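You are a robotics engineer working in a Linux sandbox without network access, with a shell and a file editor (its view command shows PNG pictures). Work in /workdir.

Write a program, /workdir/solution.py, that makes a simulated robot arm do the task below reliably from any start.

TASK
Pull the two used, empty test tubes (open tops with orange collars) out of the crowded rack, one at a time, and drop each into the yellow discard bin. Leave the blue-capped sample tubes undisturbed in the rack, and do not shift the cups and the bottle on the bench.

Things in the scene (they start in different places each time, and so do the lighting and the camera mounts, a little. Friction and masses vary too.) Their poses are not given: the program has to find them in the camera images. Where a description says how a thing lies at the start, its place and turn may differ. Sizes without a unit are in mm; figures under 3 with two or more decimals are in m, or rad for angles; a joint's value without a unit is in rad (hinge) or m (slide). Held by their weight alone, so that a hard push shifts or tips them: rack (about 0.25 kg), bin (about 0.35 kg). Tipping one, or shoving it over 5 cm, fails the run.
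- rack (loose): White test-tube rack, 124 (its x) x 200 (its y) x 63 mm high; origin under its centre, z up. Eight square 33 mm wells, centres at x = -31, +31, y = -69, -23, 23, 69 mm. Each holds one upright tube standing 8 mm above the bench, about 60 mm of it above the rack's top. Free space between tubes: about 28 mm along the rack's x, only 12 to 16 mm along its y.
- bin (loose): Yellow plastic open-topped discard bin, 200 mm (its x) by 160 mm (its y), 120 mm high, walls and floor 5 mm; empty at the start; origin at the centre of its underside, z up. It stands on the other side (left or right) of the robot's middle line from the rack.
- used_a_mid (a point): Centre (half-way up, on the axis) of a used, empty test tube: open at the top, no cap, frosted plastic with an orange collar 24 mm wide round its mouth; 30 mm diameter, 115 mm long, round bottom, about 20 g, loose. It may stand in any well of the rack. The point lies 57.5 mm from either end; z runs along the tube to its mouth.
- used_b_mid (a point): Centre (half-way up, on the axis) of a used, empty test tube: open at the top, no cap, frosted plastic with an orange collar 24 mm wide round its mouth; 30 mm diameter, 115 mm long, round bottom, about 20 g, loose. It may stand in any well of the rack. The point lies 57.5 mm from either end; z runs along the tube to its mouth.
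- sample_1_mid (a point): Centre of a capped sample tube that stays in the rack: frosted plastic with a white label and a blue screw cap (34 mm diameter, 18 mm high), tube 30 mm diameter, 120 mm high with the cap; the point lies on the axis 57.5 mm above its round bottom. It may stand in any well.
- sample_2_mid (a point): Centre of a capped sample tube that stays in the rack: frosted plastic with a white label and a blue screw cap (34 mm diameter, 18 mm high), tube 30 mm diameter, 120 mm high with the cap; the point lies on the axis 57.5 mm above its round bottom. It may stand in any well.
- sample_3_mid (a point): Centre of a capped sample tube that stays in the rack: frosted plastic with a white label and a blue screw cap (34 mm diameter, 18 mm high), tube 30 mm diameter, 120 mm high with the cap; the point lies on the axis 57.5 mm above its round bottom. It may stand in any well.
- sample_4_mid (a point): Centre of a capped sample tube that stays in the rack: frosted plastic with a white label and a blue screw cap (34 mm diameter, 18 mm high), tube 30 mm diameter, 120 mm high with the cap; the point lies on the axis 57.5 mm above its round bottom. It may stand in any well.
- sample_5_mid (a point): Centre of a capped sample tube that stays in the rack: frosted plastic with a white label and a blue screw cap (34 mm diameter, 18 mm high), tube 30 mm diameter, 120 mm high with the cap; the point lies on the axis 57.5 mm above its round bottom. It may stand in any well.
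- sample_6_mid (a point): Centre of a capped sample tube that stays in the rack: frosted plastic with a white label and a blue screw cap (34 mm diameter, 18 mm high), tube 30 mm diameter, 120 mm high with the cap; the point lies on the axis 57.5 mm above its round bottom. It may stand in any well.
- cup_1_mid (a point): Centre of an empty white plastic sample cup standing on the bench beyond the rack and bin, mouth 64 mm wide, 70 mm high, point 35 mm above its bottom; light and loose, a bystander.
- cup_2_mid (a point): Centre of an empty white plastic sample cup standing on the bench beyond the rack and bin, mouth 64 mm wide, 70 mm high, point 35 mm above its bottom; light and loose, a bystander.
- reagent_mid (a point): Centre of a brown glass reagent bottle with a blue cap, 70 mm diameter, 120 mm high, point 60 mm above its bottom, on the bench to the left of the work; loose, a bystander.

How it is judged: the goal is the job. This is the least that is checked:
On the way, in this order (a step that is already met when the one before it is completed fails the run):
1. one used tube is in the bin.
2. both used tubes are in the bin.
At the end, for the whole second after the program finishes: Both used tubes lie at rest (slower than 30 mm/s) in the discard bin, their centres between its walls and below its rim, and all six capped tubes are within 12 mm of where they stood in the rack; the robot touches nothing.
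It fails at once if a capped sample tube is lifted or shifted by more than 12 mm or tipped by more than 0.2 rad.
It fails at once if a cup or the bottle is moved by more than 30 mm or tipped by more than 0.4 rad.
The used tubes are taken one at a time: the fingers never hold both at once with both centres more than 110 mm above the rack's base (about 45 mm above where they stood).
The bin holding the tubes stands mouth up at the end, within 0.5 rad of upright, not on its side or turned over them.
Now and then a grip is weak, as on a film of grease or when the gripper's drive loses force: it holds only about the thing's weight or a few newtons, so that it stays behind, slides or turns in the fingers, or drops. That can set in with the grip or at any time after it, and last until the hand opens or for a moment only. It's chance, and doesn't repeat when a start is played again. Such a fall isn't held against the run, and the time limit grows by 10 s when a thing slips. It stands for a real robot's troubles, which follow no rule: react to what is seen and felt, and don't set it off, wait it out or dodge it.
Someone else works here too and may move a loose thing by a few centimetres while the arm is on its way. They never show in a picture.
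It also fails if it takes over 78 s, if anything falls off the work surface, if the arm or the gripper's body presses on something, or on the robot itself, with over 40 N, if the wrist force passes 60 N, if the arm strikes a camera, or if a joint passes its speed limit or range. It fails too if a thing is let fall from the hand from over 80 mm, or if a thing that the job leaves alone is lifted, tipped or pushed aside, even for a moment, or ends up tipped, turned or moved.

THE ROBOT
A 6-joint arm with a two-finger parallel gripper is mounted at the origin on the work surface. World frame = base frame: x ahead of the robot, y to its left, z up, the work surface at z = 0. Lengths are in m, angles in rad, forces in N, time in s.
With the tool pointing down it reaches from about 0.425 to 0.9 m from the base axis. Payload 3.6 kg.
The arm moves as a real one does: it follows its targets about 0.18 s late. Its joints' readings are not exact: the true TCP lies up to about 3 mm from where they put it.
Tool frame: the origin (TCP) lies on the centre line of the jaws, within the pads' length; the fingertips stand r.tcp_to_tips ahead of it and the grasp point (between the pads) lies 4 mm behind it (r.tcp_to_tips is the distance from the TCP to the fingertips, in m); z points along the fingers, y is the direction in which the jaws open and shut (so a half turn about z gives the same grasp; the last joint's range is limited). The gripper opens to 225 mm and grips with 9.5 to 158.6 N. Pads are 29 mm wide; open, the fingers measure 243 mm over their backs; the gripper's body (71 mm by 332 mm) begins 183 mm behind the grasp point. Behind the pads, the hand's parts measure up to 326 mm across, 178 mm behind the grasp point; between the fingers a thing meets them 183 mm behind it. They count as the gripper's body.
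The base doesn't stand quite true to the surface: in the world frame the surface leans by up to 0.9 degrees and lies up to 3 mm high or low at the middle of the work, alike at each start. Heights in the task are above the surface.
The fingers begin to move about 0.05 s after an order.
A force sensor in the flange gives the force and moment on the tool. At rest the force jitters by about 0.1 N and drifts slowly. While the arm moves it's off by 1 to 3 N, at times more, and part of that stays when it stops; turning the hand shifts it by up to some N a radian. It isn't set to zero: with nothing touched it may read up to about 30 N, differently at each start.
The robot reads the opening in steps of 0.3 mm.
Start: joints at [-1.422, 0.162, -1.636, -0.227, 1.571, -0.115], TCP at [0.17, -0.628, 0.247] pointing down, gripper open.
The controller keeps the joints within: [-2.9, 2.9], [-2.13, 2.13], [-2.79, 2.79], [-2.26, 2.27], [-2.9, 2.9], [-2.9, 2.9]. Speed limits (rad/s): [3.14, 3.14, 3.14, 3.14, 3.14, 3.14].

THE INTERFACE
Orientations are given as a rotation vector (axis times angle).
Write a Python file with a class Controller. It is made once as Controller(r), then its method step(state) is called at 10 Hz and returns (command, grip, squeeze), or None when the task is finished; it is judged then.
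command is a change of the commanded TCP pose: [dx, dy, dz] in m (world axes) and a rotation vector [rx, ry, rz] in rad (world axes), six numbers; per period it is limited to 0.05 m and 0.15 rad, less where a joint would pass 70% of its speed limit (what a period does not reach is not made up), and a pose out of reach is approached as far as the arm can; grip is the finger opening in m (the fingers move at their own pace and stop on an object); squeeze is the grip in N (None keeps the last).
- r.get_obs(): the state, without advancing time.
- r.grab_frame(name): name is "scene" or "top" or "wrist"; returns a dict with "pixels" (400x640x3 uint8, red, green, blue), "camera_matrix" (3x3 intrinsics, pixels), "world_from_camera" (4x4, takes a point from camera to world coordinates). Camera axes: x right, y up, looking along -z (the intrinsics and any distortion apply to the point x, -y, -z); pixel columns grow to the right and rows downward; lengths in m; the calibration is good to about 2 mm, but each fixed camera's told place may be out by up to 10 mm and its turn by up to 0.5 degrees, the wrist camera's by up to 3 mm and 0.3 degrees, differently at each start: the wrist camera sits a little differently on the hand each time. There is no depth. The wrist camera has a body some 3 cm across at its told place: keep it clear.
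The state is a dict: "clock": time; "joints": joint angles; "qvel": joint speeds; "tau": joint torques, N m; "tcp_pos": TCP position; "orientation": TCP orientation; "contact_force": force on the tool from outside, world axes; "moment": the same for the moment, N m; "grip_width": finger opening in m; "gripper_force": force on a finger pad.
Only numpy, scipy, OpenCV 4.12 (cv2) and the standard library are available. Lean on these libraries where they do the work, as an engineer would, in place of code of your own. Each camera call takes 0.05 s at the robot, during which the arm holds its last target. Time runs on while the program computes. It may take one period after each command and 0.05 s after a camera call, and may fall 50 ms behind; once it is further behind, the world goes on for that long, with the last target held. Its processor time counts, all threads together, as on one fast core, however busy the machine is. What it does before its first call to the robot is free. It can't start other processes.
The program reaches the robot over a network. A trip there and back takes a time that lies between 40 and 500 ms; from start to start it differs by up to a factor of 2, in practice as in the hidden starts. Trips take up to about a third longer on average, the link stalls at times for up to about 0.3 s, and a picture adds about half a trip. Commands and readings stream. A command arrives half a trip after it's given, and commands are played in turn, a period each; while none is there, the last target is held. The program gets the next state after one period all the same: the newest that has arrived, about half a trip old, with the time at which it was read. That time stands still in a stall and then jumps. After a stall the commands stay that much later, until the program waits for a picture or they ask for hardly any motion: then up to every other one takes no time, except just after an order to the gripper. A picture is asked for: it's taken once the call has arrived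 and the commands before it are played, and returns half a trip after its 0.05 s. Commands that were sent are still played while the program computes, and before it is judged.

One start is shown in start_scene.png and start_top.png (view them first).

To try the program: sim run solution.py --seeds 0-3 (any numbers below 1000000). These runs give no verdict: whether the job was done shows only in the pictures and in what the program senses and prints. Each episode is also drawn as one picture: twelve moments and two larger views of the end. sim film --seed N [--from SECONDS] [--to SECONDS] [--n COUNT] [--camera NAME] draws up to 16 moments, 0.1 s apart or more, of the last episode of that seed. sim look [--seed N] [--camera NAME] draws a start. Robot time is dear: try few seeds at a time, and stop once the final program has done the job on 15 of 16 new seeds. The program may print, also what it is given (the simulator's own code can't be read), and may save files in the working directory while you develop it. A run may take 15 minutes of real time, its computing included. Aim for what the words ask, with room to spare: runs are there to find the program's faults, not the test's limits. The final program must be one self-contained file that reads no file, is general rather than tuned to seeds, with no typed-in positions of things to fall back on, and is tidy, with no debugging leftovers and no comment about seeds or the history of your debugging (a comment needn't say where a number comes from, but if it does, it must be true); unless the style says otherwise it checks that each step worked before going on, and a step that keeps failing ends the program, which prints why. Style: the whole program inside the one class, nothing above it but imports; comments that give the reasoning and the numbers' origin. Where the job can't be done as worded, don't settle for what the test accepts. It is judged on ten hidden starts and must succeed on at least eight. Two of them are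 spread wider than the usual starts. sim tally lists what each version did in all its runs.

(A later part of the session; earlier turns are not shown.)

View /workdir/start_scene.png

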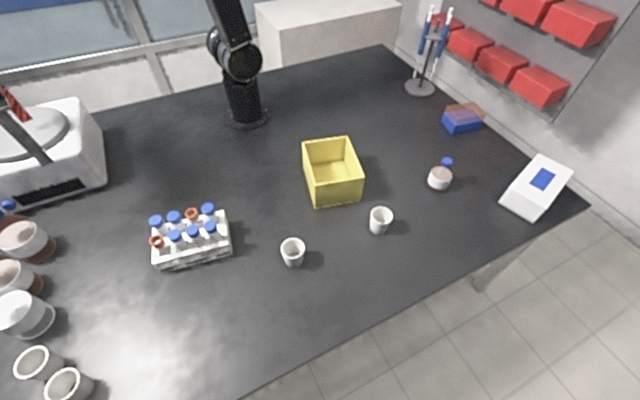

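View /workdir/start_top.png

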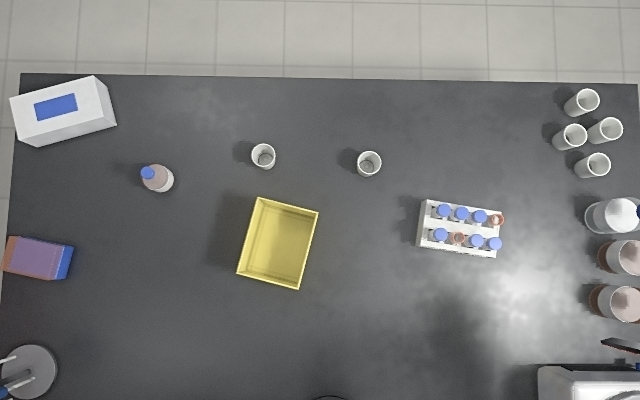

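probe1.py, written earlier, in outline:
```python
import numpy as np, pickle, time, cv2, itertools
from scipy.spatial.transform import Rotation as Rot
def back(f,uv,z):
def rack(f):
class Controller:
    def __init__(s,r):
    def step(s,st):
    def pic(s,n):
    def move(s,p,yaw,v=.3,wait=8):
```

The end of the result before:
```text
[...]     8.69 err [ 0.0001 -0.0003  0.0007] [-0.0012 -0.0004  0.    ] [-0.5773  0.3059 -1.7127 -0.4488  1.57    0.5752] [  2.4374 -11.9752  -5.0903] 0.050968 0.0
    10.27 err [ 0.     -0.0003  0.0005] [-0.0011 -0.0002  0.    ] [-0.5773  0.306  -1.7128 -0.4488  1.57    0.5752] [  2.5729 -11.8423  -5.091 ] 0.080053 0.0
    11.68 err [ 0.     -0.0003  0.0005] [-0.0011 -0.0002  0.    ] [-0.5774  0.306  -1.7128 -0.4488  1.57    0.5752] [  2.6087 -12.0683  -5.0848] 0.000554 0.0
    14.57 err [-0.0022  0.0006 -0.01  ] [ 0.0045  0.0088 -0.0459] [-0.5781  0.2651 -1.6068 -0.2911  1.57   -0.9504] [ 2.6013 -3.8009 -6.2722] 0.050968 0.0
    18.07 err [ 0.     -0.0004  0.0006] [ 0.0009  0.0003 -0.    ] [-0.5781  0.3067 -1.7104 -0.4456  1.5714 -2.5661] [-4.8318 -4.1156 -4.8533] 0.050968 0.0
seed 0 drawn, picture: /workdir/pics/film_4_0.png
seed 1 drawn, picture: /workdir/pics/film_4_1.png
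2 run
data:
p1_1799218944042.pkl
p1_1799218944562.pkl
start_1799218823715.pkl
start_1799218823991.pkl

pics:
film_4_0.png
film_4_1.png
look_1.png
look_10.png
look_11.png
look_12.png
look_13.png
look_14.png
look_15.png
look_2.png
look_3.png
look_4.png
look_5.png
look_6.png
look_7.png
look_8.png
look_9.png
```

```bash
cd /workdir; python3 -c "
import cv2,numpy as np,pickle,glob
for k,f in enumerate(sorted(glob.glob('data/p1*'))):
    log,fr=pickle.load(open(f,'rb'))
    ims=[x['pixels'] for x in fr[3:]]
    print(len(ims))
    cv2.imwrite('m%d.png'%k,np.vstack([np.hstack(ims[i*3:i*3+3]) for i in range(3)])[:,:,::-1])
    print([(round(s['clock'],2),round(s['grip_width'],3),g) for s,c,g in log if 4<s['clock']<14])
"
```

View /workdir/m0.png

View /workdir/pics/film_4_0.png

```text
9
[(4.03, 0.225, 0.225), (4.12, 0.225, 0.225), (4.22, 0.225, 0.225), (4.32, 0.225, 0.225), (4.42, 0.225, 0.225), (4.52, 0.225, 0.225), (4.62, 0.225, 0.225), (4.72, 0.225, 0.051), (5.39, 0.225, 0.051), (5.48, 0.221, 0.051), (5.59, 0.208, 0.051), (5.69, 0.195, 0.051), (5.79, 0.181, 0.051), (5.89, 0.168, 0.051), (5.99, 0.154, 0.051), (6.09, 0.141, 0.051), (6.19, 0.127, 0.051), (6.28, 0.115, 0.051), (6.38, 0.101, 0.051), (6.47, 0.089, 0.051), (6.59, 0.073, 0.051), (6.67, 0.063, 0.051), (6.79, 0.052, 0.051), (6.88, 0.051, 0.051), (6.98, 0.051, 0.051), (7.09, 0.051, 0.051), (7.19, 0.051, 0.051), (7.27, 0.051, 0.051), (7.59, 0.051, 0.051), (7.69, 0.051, 0.051), (7.78, 0.051, 0.051), (7.89, 0.051, 0.051), (7.97, 0.051, 0.051), (8.09, 0.051, 0.051), (8.19, 0.051, 0.051), (8.28, 0.051, 0.051), (8.38, 0.051, 0.051), (8.49, 0.051, 0.051), (8.59, 0.051, 0.051), (8.69, 0.051, 0.08), (9.17, 0.051, 0.08), (9.27, 0.056, 0.08), (9.37, 0.068, 0.08), (9.45, 0.077, 0.08), (9.57, 0.08, 0.08), (9.68, 0.08, 0.08), (9.77, 0.08, 0.08), (9.86, 0.08, 0.08), (9.97, 0.08, 0.08), (10.07, 0.08, 0.08), (10.17, 0.08, 0.08), (10.27, 0.08, 0.0), (10.58, 0.08, 0.0), (10.68, 0.075, 0.0), (10.78, 0.064, 0.0), (10.88, 0.05, 0.0),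 (10.97, 0.037, 0.0), (11.08, 0.023, 0.0), (11.18, 0.011, 0.0), (11.28, 0.001, 0.0), (11.38, 0.001, 0.0), (11.47, 0.001, 0.0), (11.57, 0.001, 0.0), (11.68, 0.001, 0.051), (11.97, 0.001, 0.051), (12.07, 0.004, 0.051), (12.17, 0.015, 0.051), (12.26, 0.027, 0.051), (12.37, 0.042, 0.051), (12.47, 0.05, 0.051), (12.57, 0.051, 0.051), (12.68, 0.051, 0.051), (12.78, 0.051, 0.051), (12.88, 0.051, 0.051), (12.97, 0.051, 0.051), (13.07, 0.051, 0.051), (13.16, 0.051, 0.051), (13.28, 0.051, 0.051), (13.35, 0.051, 0.051), (13.46, 0.051, 0.051), (13.57, 0.051, 0.051), (13.68, 0.051, 0.051), (13.78, 0.051, 0.051), (13.88, 0.051, 0.051), (13.97, 0.051, 0.051)]
9
[(4.08, 0.225, 0.225), (4.17, 0.225, 0.225), (4.28, 0.225, 0.225), (4.36, 0.225, 0.225), (4.47, 0.225, 0.225), (4.58, 0.225, 0.225), (4.68, 0.225, 0.225), (4.77, 0.225, 0.225), (4.88, 0.225, 0.225), (4.97, 0.225, 0.225), (5.08, 0.225, 0.225), (5.16, 0.225, 0.225), (5.28, 0.225, 0.225), (5.37, 0.225, 0.225), (5.48, 0.225, 0.225), (5.58, 0.225, 0.225), (5.67, 0.225, 0.225), (5.78, 0.225, 0.225), (5.88, 0.225, 0.225), (5.98, 0.225, 0.225), (6.08, 0.225, 0.225), (6.18, 0.225, 0.051), (6.94, 0.225, 0.051), (7.03, 0.224, 0.051), (7.14, 0.214, 0.051), (7.24, 0.2, 0.051), (7.34, 0.187, 0.051), (7.44, 0.173, 0.051), (7.54, 0.16, 0.051), (7.64, 0.146, 0.051), (7.74, 0.133, 0.051), (7.85, 0.118, 0.051), (7.94, 0.106, 0.051), (8.05, 0.091, 0.051), (8.13, 0.08, 0.051), (8.24, 0.065, 0.051), (8.35, 0.053, 0.051), (8.43, 0.052, 0.051), (8.54, 0.051, 0.051), (8.64, 0.051, 0.051), (8.74, 0.051, 0.051), (8.83, 0.051, 0.051), (9.18, 0.051, 0.051), (9.27, 0.051, 0.051), (9.37, 0.051, 0.051), (9.45, 0.051, 0.051), (9.57, 0.051, 0.051), (9.66, 0.051, 0.051), (9.77, 0.051, 0.051), (9.87, 0.051, 0.051), (9.97, 0.051, 0.051), (10.05, 0.051, 0.051), (10.18, 0.051, 0.051), (10.26, 0.051, 0.08), (10.78, 0.051, 0.08), (10.88, 0.055, 0.08), (10.97, 0.066, 0.08), (11.07, 0.077, 0.08), (11.18, 0.08, 0.08), (11.28, 0.08, 0.08), (11.38, 0.08, 0.08), (11.48,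 0.08, 0.08), (11.58, 0.08, 0.08), (11.68, 0.08, 0.08), (11.78, 0.08, 0.08), (11.87, 0.08, 0.0), (12.18, 0.08, 0.0), (12.28, 0.077, 0.0), (12.38, 0.065, 0.0), (12.46, 0.055, 0.0), (12.57, 0.04, 0.0), (12.68, 0.026, 0.0), (12.79, 0.011, 0.0), (12.88, 0.002, 0.0), (12.99, 0.001, 0.0), (13.08, 0.001, 0.0), (13.18, 0.001, 0.0), (13.29, 0.001, 0.051), (13.58, 0.001, 0.051), (13.69, 0.002, 0.051), (13.8, 0.014, 0.051), (13.9, 0.027, 0.051)]
```

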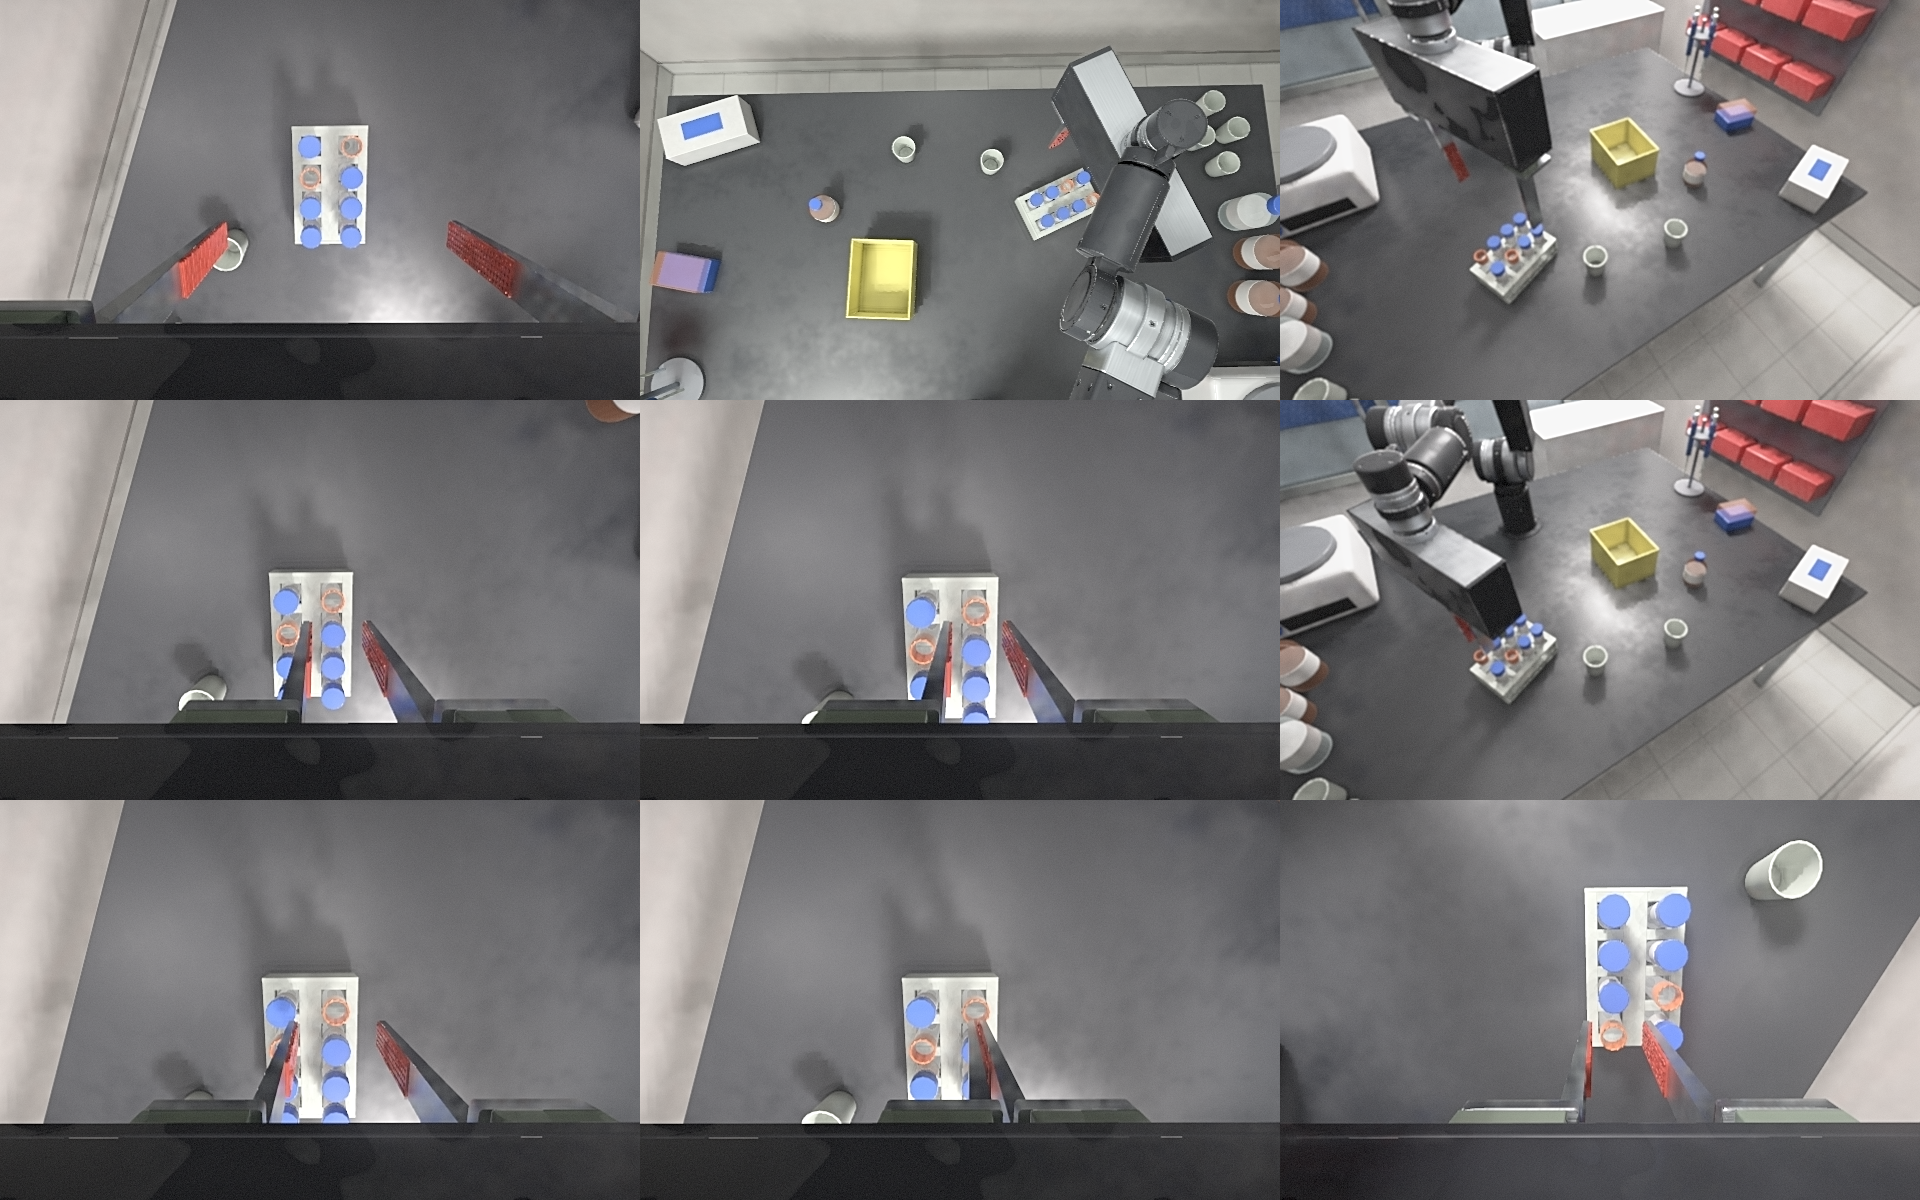

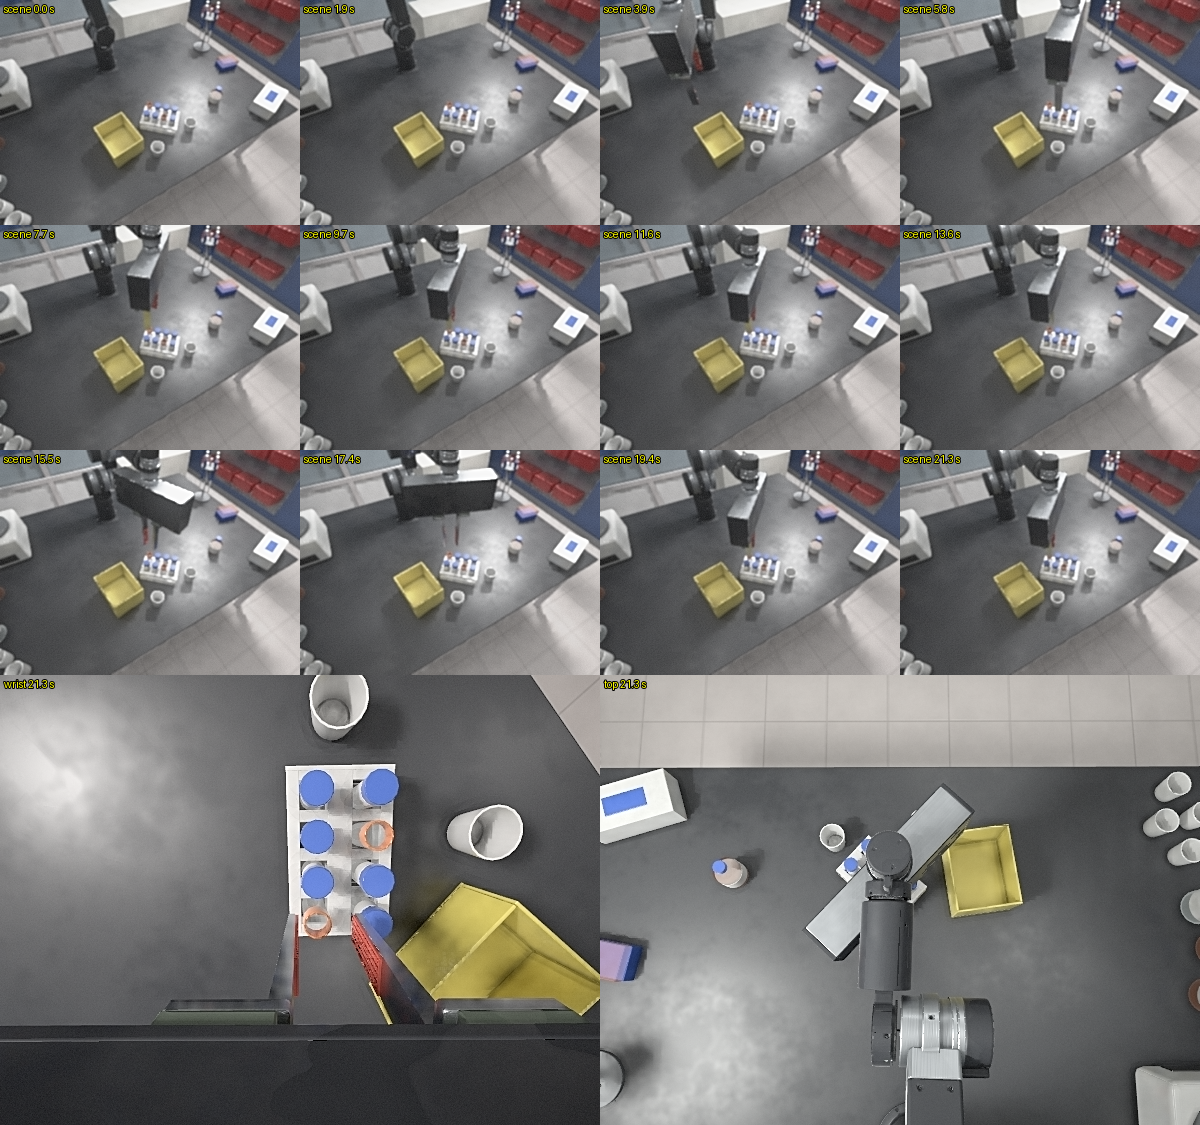

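```bash
cd /workdir; cat > an1.py <<'E'
import cv2,numpy as np,pickle,glob
from scipy.spatial.transform import Rotation as Rot
np.set_printoptions(precision=4,suppress=True)
o=[]
for k,f in enumerate(sorted(glob.glob('data/p1*'))):
    log,fr=pickle.load(open(f,'rb'))
    for x in fr:
        if x['name']=='wrist':
            st=x['st'];T=np.eye(4);T[:3,:3]=Rot.from_rotvec(st['orientation']).as_matrix();T[:3,3]=st['tcp_pos']
            C=np.linalg.inv(T)@x['world_from_camera'];print(C[:3,3],Rot.from_matrix(C[:3,:3]).as_euler('xyz',degrees=True),st['grip_width'])
    z=lambda im:cv2.resize(im,None,fx=5,fy=5,interpolation=cv2.INTER_CUBIC)
    o.append(np.hstack([z(fr[7]['pixels'][180:330,260:400]),z(fr[11]['pixels'][180:330,280:400]),z(fr[3]['pixels'][180:330,430:540])]))
cv2.imwrite('z.png',np.vstack(o)[:,:,::-1])
E
python3 an1.py
```

View /workdir/z.png

```text
[ 0.0934 -0.0231 -0.2864] [166.8599   0.0467  89.9306] 0.224924
[ 0.0934 -0.0231 -0.2864] [166.8631   0.0427  89.9296] 0.224924
[ 0.0934 -0.0232 -0.2864] [166.8554   0.0491  89.9274] 0.050968
[ 0.0934 -0.0231 -0.2864] [166.8568   0.049   89.93  ] 0.050968
[ 0.0934 -0.0231 -0.2864] [166.8547   0.0496  89.9305] 0.080053
[ 0.0934 -0.0231 -0.2864] [166.858    0.0473  89.9296] 0.000554
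[ 0.0934 -0.0231 -0.2864] [166.8572   0.0498  89.9292] 0.050968
[ 0.0934 -0.0231 -0.2864] [166.8565   0.0483  89.9303] 0.224924
[ 0.0934 -0.0231 -0.2864] [166.8382   0.0631  89.931 ] 0.224924
[ 0.0934 -0.0231 -0.2864] [166.854    0.0456  89.9315] 0.050968
[ 0.0934 -0.0231 -0.2865] [166.8492   0.0415  89.9304] 0.050968
[ 0.0934 -0.0231 -0.2864] [166.8597   0.0514  89.9279] 0.080053
[ 0.0934 -0.0232 -0.2864] [166.8541   0.0446  89.9309] 0.000554
[ 0.0934 -0.0231 -0.2864] [166.8569   0.0515  89.931 ] 0.050968
```

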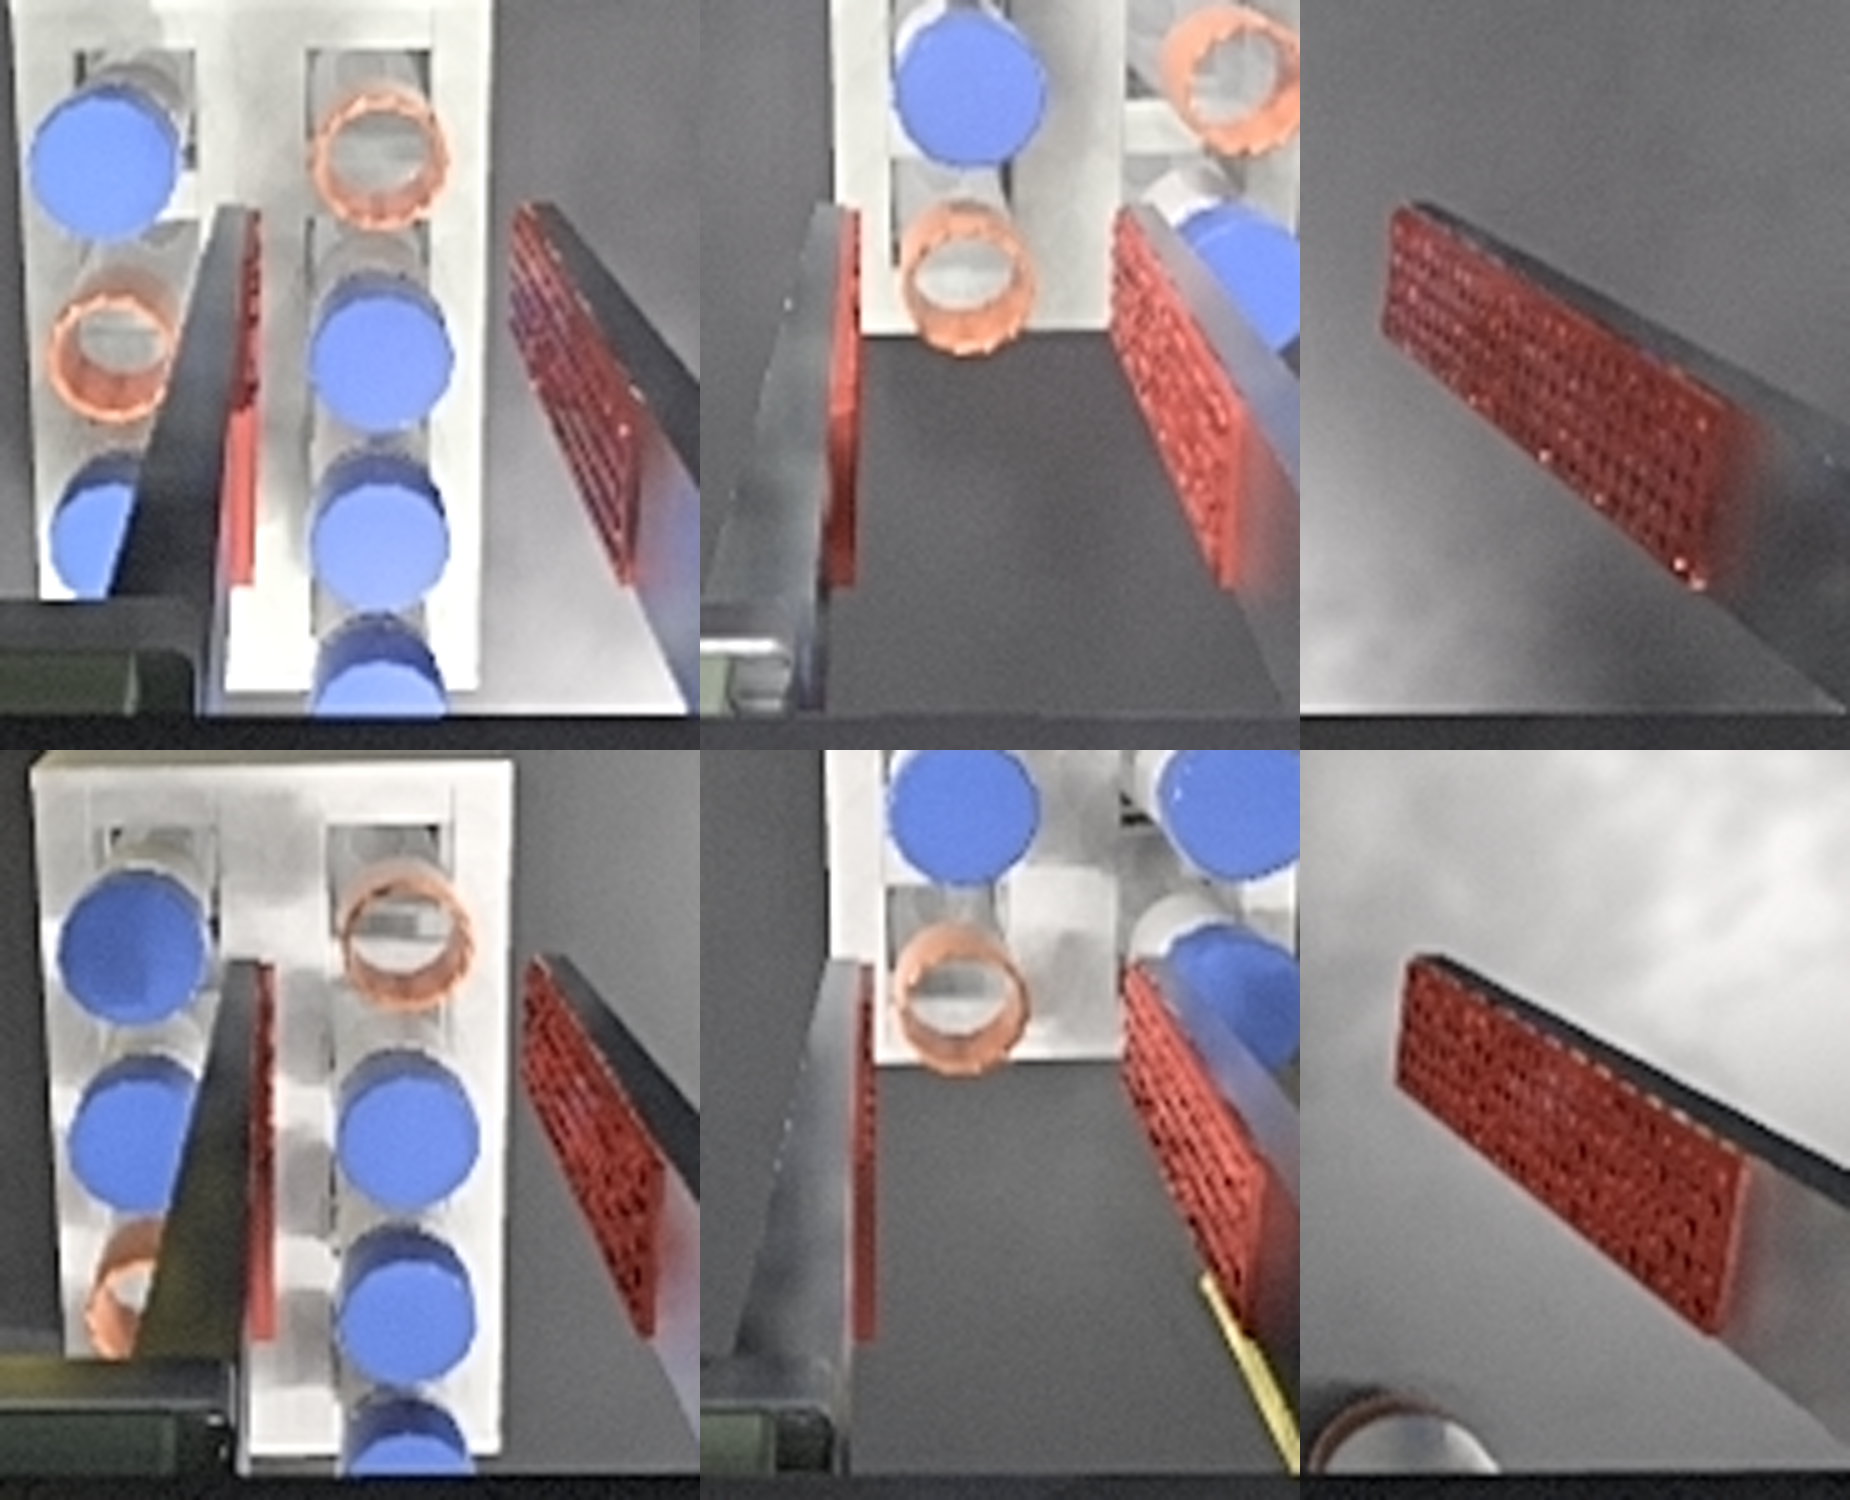

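```bash
cd /workdir; cat > an2.py <<'E'
import cv2,numpy as np,pickle,glob
from scipy.spatial.transform import Rotation as Rot
from probe1 import back
np.set_printoptions(precision=2,suppress=True)
def proj(K,C,P):
    q=(np.atleast_2d(P)-C[:3,3])@C[:3,:3]
    return np.c_[K[0,2]+K[0,0]*q[:,0]/-q[:,2],K[1,2]-K[1,1]*q[:,1]/-q[:,2]]
for k,f in enumerate(sorted(glob.glob('data/p1*'))):
    log,fr=pickle.load(open(f,'rb'))
    for x in (fr[2],fr[3]):
        st=x['st'];T=np.eye(4);T[:3,:3]=Rot.from_rotvec(st['orientation']).as_matrix();T[:3,3]=st['tcp_pos']
        C=np.linalg.inv(T)@x['world_from_camera'];K=x['camera_matrix']
        im=x['pixels'].astype(np.float32);red=(im[...,0]-im[...,1])/(im.sum(2)+30)
        big=cv2.resize(red,None,fx=4,fy=4,interpolation=cv2.INTER_LINEAR)
        for s in(-1,1):
            p=proj(K,C,[[.0145,s*st['grip_width']/2,.008],[-.0145,s*st['grip_width']/2,.008]])
            u,v=p.mean(0).astype(int)
            lev=np.median(red[v:v+10,u+s*10-2:u+s*10+2])
            m=(big>lev/2).astype(np.uint8);n,l=cv2.connectedComponents(m)
            vv,uu=np.nonzero(l==l[4*(v+6),4*(u+s*10)]);vv=(vv+.5)/4-.5;uu=(uu+.5)/4-.5
            top=vv.min();e=[s*np.min(s*uu[abs(vv-top-d)<.2]) for d in range(2,32,2)]
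            print(s,p.ravel(),round(lev,2),top,np.array(e))
    for x in (fr[3],fr[6],fr[7],fr[11]):
        h=cv2.cvtColor(x['pixels'],cv2.COLOR_RGB2HSV)
        m=cv2.inRange(h,(100,70,50),(125,255,255))
        n,l,s,c=cv2.connectedComponentsWithStats(m)
        g=s[1:,4]>200
        P=back(x,c[1:][g],.119)[:,:2]*1000
        print(np.c_[P,s[1:,4][g]][np.argsort(P[:,1])].ravel())
E
python3 an2.py
```

```text
-1 [227.63 217.63 229.46 244.59] 0.26 222.125 [225.62 225.88 226.12 226.38 226.38 226.38 226.62 226.62 226.88 227.12
 227.38 227.12 226.12 224.88 223.12]
1 [448.52 217.85 445.67 244.78] 0.13 221.875 [448.38 448.38 448.12 448.12 447.88 447.62 447.62 447.38 447.12 446.88
 446.38 446.88 448.38 451.62 453.88]
-1 [227.65 217.66 229.48 244.61] 0.22 221.125 [227.12 227.62 227.88 228.38 227.88 227.38 227.88 227.12 226.62 227.12
 227.12 227.38 226.62 225.38 223.62]
1 [448.52 217.88 445.68 244.8 ] 0.18 221.375 [447.88 447.62 447.38 447.62 447.62 447.38 447.12 446.88 446.88 446.62
 446.38 446.38 447.88 451.38 452.88]
[ 673.9  -295.59  415.    598.26 -279.09  391.    578.87 -236.82  375.
  635.85 -210.99  369.    559.72 -195.12  360.    616.48 -168.66  378.  ]
[ 673.47 -294.82  504.    597.23 -278.11  470.    577.67 -236.06  487.
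  458.86 -222.66  312.    638.7  -209.62  325.    559.16 -195.47  477.  ]
[ 673.46 -294.49  685.    596.81 -277.62  637.    571.42 -222.86 1075.
  639.84 -209.46  389.  ]
[ 675.86 -295.8   485.    597.07 -284.42  715.    578.06 -242.75  781.
  635.21 -216.01  840.    558.46 -200.37  841.    616.14 -173.76  899.  ]
-1 [227.59 217.63 229.42 244.59] 0.29 221.625 [227.62 228.12 228.38 228.38 228.62 228.62 228.62 228.88 229.12 229.38
 229.62 229.12 228.62 227.62 226.12]
1 [448.5  217.84 445.66 244.77] 0.3 222.125 [451.12 450.88 450.38 450.62 450.38 450.12 450.38 449.38 449.38 449.38
 449.12 449.62 451.38 453.62 456.88]
-1 [227.48 217.53 229.32 244.49] 0.23 222.625 [228.62 229.62 229.62 229.88 229.88 230.12 230.38 230.38 230.62 230.88
 230.88 230.62 229.88 228.88 227.12]
1 [448.4  217.72 445.55 244.65] 0.3 222.625 [451.12 451.12 450.62 450.62 450.38 450.38 450.12 449.62 449.38 449.38
 449.38 449.88 452.12 454.38 456.62]
[629.69   8.88 440.   660.93  43.8  379.   614.66  85.27 376.   722.67
 113.9  407.   644.74 118.75 374.   675.67 154.2  389.  ]
[630.    10.58 517.   659.9   44.73 496.   614.1   86.5  475.   643.93
 120.03 489.   673.88 155.49 508.  ]
[630.01  10.77 698.   660.52  43.72 624.   613.98  86.94 635.   650.85
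 128.58 984.  ]
[630.75   4.52 608.   658.65  39.08 807.   611.34  80.13 711.   719.58
 108.14 951.   641.89 115.46 786.   672.56 149.8  851.  ]
```

```bash
cd /workdir; cat > solution.py <<'E'
import itertools

import cv2
import numpy as np
from scipy.optimize import least_squares
from scipy.spatial.transform import Rotation


class Controller:
    WELLS = np.array([(x, y) for x in (-0.031, 0.031) for y in (-0.069, -0.023, 0.023, 0.069)])
    CAP_Z, COLLAR_Z = 0.119, 0.111
    BIN_HALF, BIN_HEIGHT, BIN_WALL = np.array([0.100, 0.080]), 0.120, 0.005
    TRAVEL_Z, HOVER_Z, GRASP_Z = 0.265, 0.160, 0.090
    OPENING, SQUEEZE = 0.051, 12.0

    class Failure(Exception):
        pass

    def __init__(self, r):
        self.r = r
        self.state = r.get_obs()
        self.pos = np.array(self.state["tcp_pos"])
        self.rot = Rotation.from_rotvec(self.state["orientation"])
        self.yaw = self.rot.as_euler("ZYX")[0]
        self.grip = self.state["grip_width"]
        self.camera_shift = np.zeros(3)
        self.plan = self.job()

    def step(self, state):
        self.state = state
        try:
            return next(self.plan), self.grip, self.SQUEEZE
        except StopIteration:
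            return None
        except self.Failure as why:
            print("Stopped:", why)
            return None

    def job(self):
        top = self.picture("top")
        self.rack = self.find_rack(top)
        self.bin = self.find_bin(top)
        self.calibrate_wrist()
        self.grip = self.OPENING
        yield from self.move([*self.pos[:2], 0.28])
        for k in range(2):
            yaw = self.rack[2] + np.pi / 2
            yaw = self.reachable_yaw(yaw, self.rack[:2])
            yield from self.move([*(self.rack[:2] - 0.1 * self.heading(yaw)), self.TRAVEL_Z], yaw)
            yield from self.settle()
            f = self.picture("wrist")
            self.rack = self.find_rack(f)
            wells = self.place(self.WELLS, self.rack)
            caps = self.caps(f)
            free = np.argsort(-np.linalg.norm(wells[:, None] - caps, axis=2).min(1))[:2]
            w = wells[sorted(free)[k]]
            yaw = self.reachable_yaw(self.rack[2] + np.pi / 2, w)
            yield from self.move([*w, self.HOVER_Z], yaw)
            yield from self.settle()
            f = self.picture("wrist")
            caps = self.caps(f)
            d = caps[:, None] - wells
            e = d[np.arange(len(caps)), np.linalg.norm(d, axis=2).argmin(1)]
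            side = self.heading(yaw + np.pi / 2)
            print("res", e @ side * 1000, e @ self.heading(yaw) * 1000)
            w = w + side * np.median(e @ side)
            yield from self.move([*w, self.GRASP_Z], speed=0.1)
            yield from self.settle()
            self.picture("wrist")
            f0 = self.state["contact_force"]
            self.grip = 0.0
            for _ in range(8):
                yield np.zeros(6)
            print("grip", self.state["grip_width"], self.state["gripper_force"], self.state["contact_force"] - f0)
            self.picture("wrist")
            yield from self.move([*w, self.TRAVEL_Z], speed=0.25)
            yield from self.move([*(self.bin[:2] - 0.03 * self.heading(yaw)), self.TRAVEL_Z])
            yield from self.settle()
            f = self.picture("wrist")
            b = self.find_bin(f)
            print("bin", self.bin, b, self.state["grip_width"])
            self.bin = b
            yield from self.move([*self.bin[:2], self.GRASP_Z + 0.01 + 0.03 * k], speed=0.2)
            yield from self.settle()
            self.grip = self.OPENING
            for _ in range(5):
                yield np.zeros(6)
            yield from self.move([*self.bin[:2], 0.2])
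            yield from self.move([*(self.bin[:2] - 0.1 * self.heading(yaw)), 0.2])
            for _ in range(3):
                yield from self.settle()
                self.picture("wrist")
                for _ in range(3):
                    yield np.zeros(6)
            yield from self.move([*self.pos[:2], self.TRAVEL_Z])

    @staticmethod
    def heading(angle):
        return np.array([np.cos(angle), np.sin(angle)])

    @staticmethod
    def place(points, pose):
        c, s = np.cos(pose[2]), np.sin(pose[2])
        return points @ np.array([[c, s], [-s, c]]) + pose[:2]

    def reachable_yaw(self, yaw, xy):
        options = yaw + np.pi * np.arange(-3, 4)
        options = options[abs(options - np.arctan2(xy[1], xy[0])) < 2.0]
        return options[np.argmin(abs(options - self.yaw))]

    def move(self, goal, yaw=None, speed=0.5):
        yaw = self.yaw if yaw is None else yaw
        start, end = (np.array([np.hypot(p[0], p[1]), np.arctan2(p[1], p[0]), p[2], a])
                      for p, a in ((self.pos, self.yaw), (goal, yaw)))
        span = end - start
        length = np.linalg.norm(span[:3] * [1, max(start[0], end[0]), 1])
        turn = max(abs(span[3]), abs(span[3] - span[1]))
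        seconds = np.pi / 2 * max(length / speed, turn / 1.3, np.sqrt(length / 0.7))
        for share in (1 - np.cos(np.linspace(0, np.pi, int(seconds * 10) + 2)[1:])) / 2:
            radius, azimuth, z, self.yaw = start + share * span
            pos = np.array([*(radius * self.heading(azimuth)), z])
            rot = Rotation.from_euler("ZYX", [self.yaw, 0, np.pi])
            command = np.r_[pos - self.pos, (rot * self.rot.inv()).as_rotvec()]
            self.pos, self.rot = pos, rot
            yield command

    def settle(self):
        for _ in range(25):
            yield np.zeros(6)
            if (np.linalg.norm(self.state["tcp_pos"] - self.pos) < 0.0015
                    and np.abs(self.state["qvel"]).max() < 0.015):
                return
        raise self.Failure("the arm does not reach its target")

    def picture(self, name):
        frame = self.r.grab_frame(name)
        pose = np.array(frame["world_from_camera"])
        if name == "wrist":
            pose[:3, 3] += pose[:3, :3] @ self.camera_shift
        return {"rgb": frame["pixels"], "hsv": cv2.cvtColor(frame["pixels"], cv2.COLOR_RGB2HSV),
                "K": np.array(frame["camera_matrix"]), "R": pose[:3, :3] * [1, -1, -1], "eye": pose[:3, 3]}

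    @staticmethod
    def project(view, points):
        q = (points - view["eye"]) @ view["R"] @ view["K"].T
        return q[..., :2] / q[..., 2:]

    @staticmethod
    def unproject(view, pixels, z):
        pixels = np.reshape(pixels, (-1, 2))
        rays = np.c_[pixels, np.ones(len(pixels))] @ np.linalg.inv(view["K"]).T @ view["R"].T
        return (view["eye"] + rays * (z - view["eye"][2]) / rays[:, 2:])[:, :2]

    def calibrate_wrist(self):
        view = self.picture("wrist")
        rgb = view["rgb"].astype(float)
        redness = (rgb[..., 0] - rgb[..., 1]) / (rgb.sum(2) + 30)
        told, seen = [], []
        for side in (-1, 1):
            tip = self.pos + self.rot.apply([0, side * self.state["grip_width"] / 2, self.r.tcp_to_tips])
            told.append(self.project(view, tip))
            u, v = np.round(told[-1] + [side * 14, 10]).astype(int)
            level = np.median(redness[v - 4:v + 5, u - 4:u + 5])
            _, labels = cv2.connectedComponents((redness > level / 2).astype(np.uint8))
            pad = np.argwhere(labels == np.median(labels[v - 4:v + 5, u - 4:u + 5]))[:, ::-1]
            corners = [pad[np.argsort(pad @ d)[-4:]].mean(0) for d in ([-0.4 * side, -0.9], [-0.95 * side, 0.3])]
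            seen.append(np.mean(corners, 0))
        du, dv = np.mean(seen, 0) - np.mean(told, 0)
        depth = (tip - view["eye"]) @ view["R"][:, 2]
        self.camera_shift = np.array([-du, dv, 0]) * depth / view["K"][0, 0]
        print("cal", du, dv, (seen[1] - seen[0]) - (told[1] - told[0]))

    def caps(self, view):
        mask = cv2.inRange(view["hsv"], (100, 80, 50), (125, 255, 255))
        _, _, stats, centres = cv2.connectedComponentsWithStats(mask)
        xy = self.unproject(view, centres[1:], self.CAP_Z)
        depth = (np.c_[xy, np.full(len(xy), self.CAP_Z)] - view["eye"]) @ view["R"][:, 2]
        size = stats[1:, cv2.CC_STAT_AREA] / (np.pi * (0.017 * view["K"][0, 0] / depth) ** 2)
        return xy[(size > 0.85) & (size < 1.45)]

    def find_rack(self, view):
        caps = self.caps(view)

        def misses(pose):
            return np.linalg.norm(caps[:, None] - self.place(self.WELLS, pose), axis=2)

        guesses = []
        for (p, q), (a, b) in itertools.product(itertools.combinations(caps, 2),
                                                itertools.permutations(self.WELLS, 2)):
            if abs(np.hypot(*(q - p)) - np.hypot(*(b - a))) < 0.008:
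                turn = np.arctan2(*(q - p)[::-1]) - np.arctan2(*(b - a)[::-1])
                guesses.append(np.r_[p - self.place(a, [0, 0, turn]), turn])
        pose = min(guesses, key=lambda g: np.minimum(misses(g).min(1), 0.012).sum())
        good = misses(pose).min(1) < 0.010
        wells = self.WELLS[misses(pose).argmin(1)[good]]
        fit = least_squares(lambda g: (self.place(wells, g) - caps[good]).ravel(), pose)
        print("rack", fit.x, good.sum(), abs(fit.fun).max())
        return fit.x

    def find_bin(self, view):
        mask = cv2.inRange(view["hsv"], (16, 80, 70), (38, 255, 255))
        mask = cv2.morphologyEx(mask, cv2.MORPH_OPEN, np.ones((3, 3), np.uint8))
        outline = max(cv2.findContours(mask, cv2.RETR_EXTERNAL, cv2.CHAIN_APPROX_SIMPLE)[0], key=cv2.contourArea)[:, 0]
        normals = self.heading(np.linspace(0, 2 * np.pi, 48, endpoint=False))
        corners = self.BIN_HALF * [(1, 1), (1, -1), (-1, -1), (-1, 1)]

        def misfit(pose):
            box = np.c_[np.tile(self.place(corners, pose), (2, 1)), np.repeat([0, self.BIN_HEIGHT], 4)]
            return (self.project(view, box) @ normals).max(0) - (outline @ normals).max(0)

        centre = self.unproject(view, outline, 0.8 * self.BIN_HEIGHT).mean(0)
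        fit = min((least_squares(misfit, [*centre, turn], loss="cauchy", f_scale=2.0)
                   for turn in np.arange(4) * np.pi / 4), key=lambda f: f.cost)
        print("binfit", np.percentile(abs(fit.fun), [50, 90, 100]))
        return fit.x
E
cat > devtail.py <<'E'

import pickle, time, os
np.set_printoptions(precision=4, suppress=True, linewidth=200)
Base = Controller
class Controller(Base):
    def __init__(s, r):
        s.frames=[]; s.log=[]
        super().__init__(r)
        s.tag='%d_%d'%(round(s.state['contact_force'][0]),round(s.state['contact_force'][1]))
    def picture(s, name):
        v = super().picture(name)
        s.frames.append(dict({k:x for k,x in v.items() if k!='hsv'}, name=name, pos=s.pos.copy(), yaw=s.yaw, state=s.state, rack=getattr(s,'rack',None), bin=getattr(s,'bin',None)))
        return v
    def step(s, st):
        try:
            out = super().step(st)
        except Exception:
            import traceback; print(traceback.format_exc()); out=None
        s.log.append((st, s.pos.copy(), s.grip))
        if out is None:
            fn='data/r_%d.pkl'%(time.time()*1000%1e9)
            pickle.dump((s.log,s.frames),open(fn,'wb')); print('saved',fn)
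        return out
E
cat solution.py devtail.py > dev.py; sim run dev.py --seeds 0-3
```

```text
seed 0: ran (35.2 s)
  peaks (forces smoothed over 0.04 s; joint_speed as a share of its limit): {'wrist_N': 8.17, 'joint_speed': 0.24}
  printed:
    rack [ 0.66    0.0813 -0.7415] 5 0.0004819644850700966
    binfit [2.2377 4.9602 5.3879]
    cal 1.743356786622428 3.3443976530120096 [ 5.5553 -1.3159]
    rack [ 0.6502  0.0814 -0.7221] 6 0.0004340434298409912
    res [-0.5372 -1.4154 -0.6167 -0.9812 -1.495  -1.7773] [0.5564 0.258  0.4127 0.0903 0.3796 0.9162]
    grip 0.029639000000000002 11.967082873452455 [ 0.024   0.4312 -0.2997]
    binfit [ 2.3211 12.8482 30.1077]
    bin [ 0.6688 -0.1664  0.1163] [ 0.6661 -0.1741  0.1581] 0.029639000000000002
    rack [ 0.648   0.0811 -0.7272] 6 0.0003107716454388357
    res [-1.942  -2.2053 -2.0023 -1.8803 -0.4241 -1.8516] [-0.5559 -0.4168 -0.6543 -0.4825 -0.9789 -0.6556]
    grip 0.029639000000000002 11.99648684822023 [-0.6578 -0.4304  0.4939]
    binfit [ 2.8565 17.9957 36.7351]
    bin [ 0.6661 -0.1741  0.1581] [ 0.6642 -0.1742  0.1538] 0.029639000000000002
    saved data/r_219170008.pkl
seed 1: ran (36.73 s)
  peaks (forces smoothed over 0.04 s; joint_speed as a share of its limit): {'wrist_N': 11.86, 'joint_speed': 0.26}
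  printed:
    rack [ 0.6113 -0.2333 -5.8705] 6 0.001201795415023188
    binfit [2.4083 8.6086 9.2103]
    cal -0.7322530390945872 2.9079690086722394 [ 4.5789 -0.6991]
    rack [ 0.6188 -0.2483  0.4303] 6 0.0004879825476825639
    res [-1.7049 -2.1353 -2.1657] [-1.3379 -2.176   0.638 ]
    grip 0.029639000000000002 11.881611733697355 [ 0.003  -0.0543 -0.297 ]
    binfit [ 4.4012 30.0749 31.6329]
    bin [ 0.4142  0.2646 -0.0259] [ 0.4268  0.2374 -0.0712] 0.029639000000000002
    rack [ 0.6179 -0.2467  0.418 ] 6 0.0004065332510305719
    res [-1.4595 -3.069  -1.1586 -0.4572] [ 0.1286 -0.2401 -0.7206  1.4672]
    grip 0.029639000000000002 11.857433840632439 [-0.0543 -0.054   0.0355]
    binfit [ 2.6857 34.1191 54.3143]
    bin [ 0.4268  0.2374 -0.0712] [ 0.4265  0.2384 -0.036 ] 0.029639000000000002
    saved data/r_219168472.pkl
seed 2: ran (36.63 s)
  peaks (forces smoothed over 0.04 s; joint_speed as a share of its limit): {'wrist_N': 8.58, 'joint_speed': 0.24}; upsets: ['bin was moved 19 mm at 13.9 s']
  printed:
    rack [ 0.5264  0.1472 -0.2314] 6 0.0004864964040755537
    binfit [2.028  3.8486 4.1489]
    cal 2.032405142170603 2.5910864035613486 [ 4.0758 -1.073 ]
    rack [ 0.515   0.1438 -3.3602] 6 0.00030017105256489873
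    res [-1.3179 -0.3145 -1.433  -1.6067] [-0.9678 -0.0676 -0.2997  0.6638]
    grip 0.029639000000000002 11.992517900071107 [-0.0615 -0.1801  0.0711]
    binfit [4.0138 8.0081 8.5415]
    bin [ 0.6563 -0.1276  2.889 ] [ 0.6482 -0.1383  2.8811] 0.029639000000000002
    rack [ 0.5129  0.1431 -3.3481] 6 0.00021830202794159703
    res [ 0.4272  0.2805  0.0541  0.3522 -0.0516  0.4247] [ 0.1179 -0.3898 -0.4718 -1.1241 -0.7419 -2.1231]
    grip 0.029639000000000002 11.981717166490853 [ 0.0481 -0.1028  0.1943]
    binfit [ 3.9563  8.3388 18.8467]
    bin [ 0.6482 -0.1383  2.8811] [ 0.658  -0.1467 -0.239 ] 0.029639000000000002
    saved data/r_219170655.pkl
seed 3: ran (33.62 s)
  peaks (forces smoothed over 0.04 s; joint_speed as a share of its limit): {'wrist_N': 12.59, 'joint_speed': 0.28}; upsets: ['bin was moved 25 mm at 4.3 s']
  printed:
    rack [ 0.6238 -0.167   3.6098] 5 0.0020121271241438643
    binfit [2.4415 4.0913 4.3502]
    cal 1.2914012651963276 1.7751936778277866 [ 5.837  -1.9416]
    rack [ 0.6217 -0.1598  0.4728] 5 0.000644682381311032
    res [-0.6109 -0.3064 -1.1392 -0.3522  1.3856 -1.2931] [-0.4384 -1.2255 -0.9911 -1.6146 -2.2113 -3.1574]
    grip 0.029639000000000002 11.871644128113985 [ 0.0334 -0.1718 -0.2453]
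    binfit [ 2.5857 23.0469 35.2365]
    bin [0.4367 0.0327 2.9025] [ 0.4185  0.0632 -0.1848] 0.029639000000000002
    rack [ 0.6205 -0.159   0.4682] 6 0.0007148787936818446
    res [-4.183  -2.1433 -1.7379] [-0.8901 -1.3484 -2.8788]
    grip 0.029639000000000002 12.002207636833191 [-0.5966 -0.2284 -0.414 ]
    binfit [ 2.934  15.3448 22.5702]
    bin [ 0.4185  0.0632 -0.1848] [0.4176 0.0645 2.9546] 0.029639000000000002
    saved data/r_219167561.pkl
seed 0 drawn, picture: /workdir/pics/film_8_0.png
seed 1 drawn, picture: /workdir/pics/film_8_1.png
seed 2 drawn, picture: /workdir/pics/film_8_2.png
seed 3 drawn, picture: /workdir/pics/film_8_3.png
4 run
```

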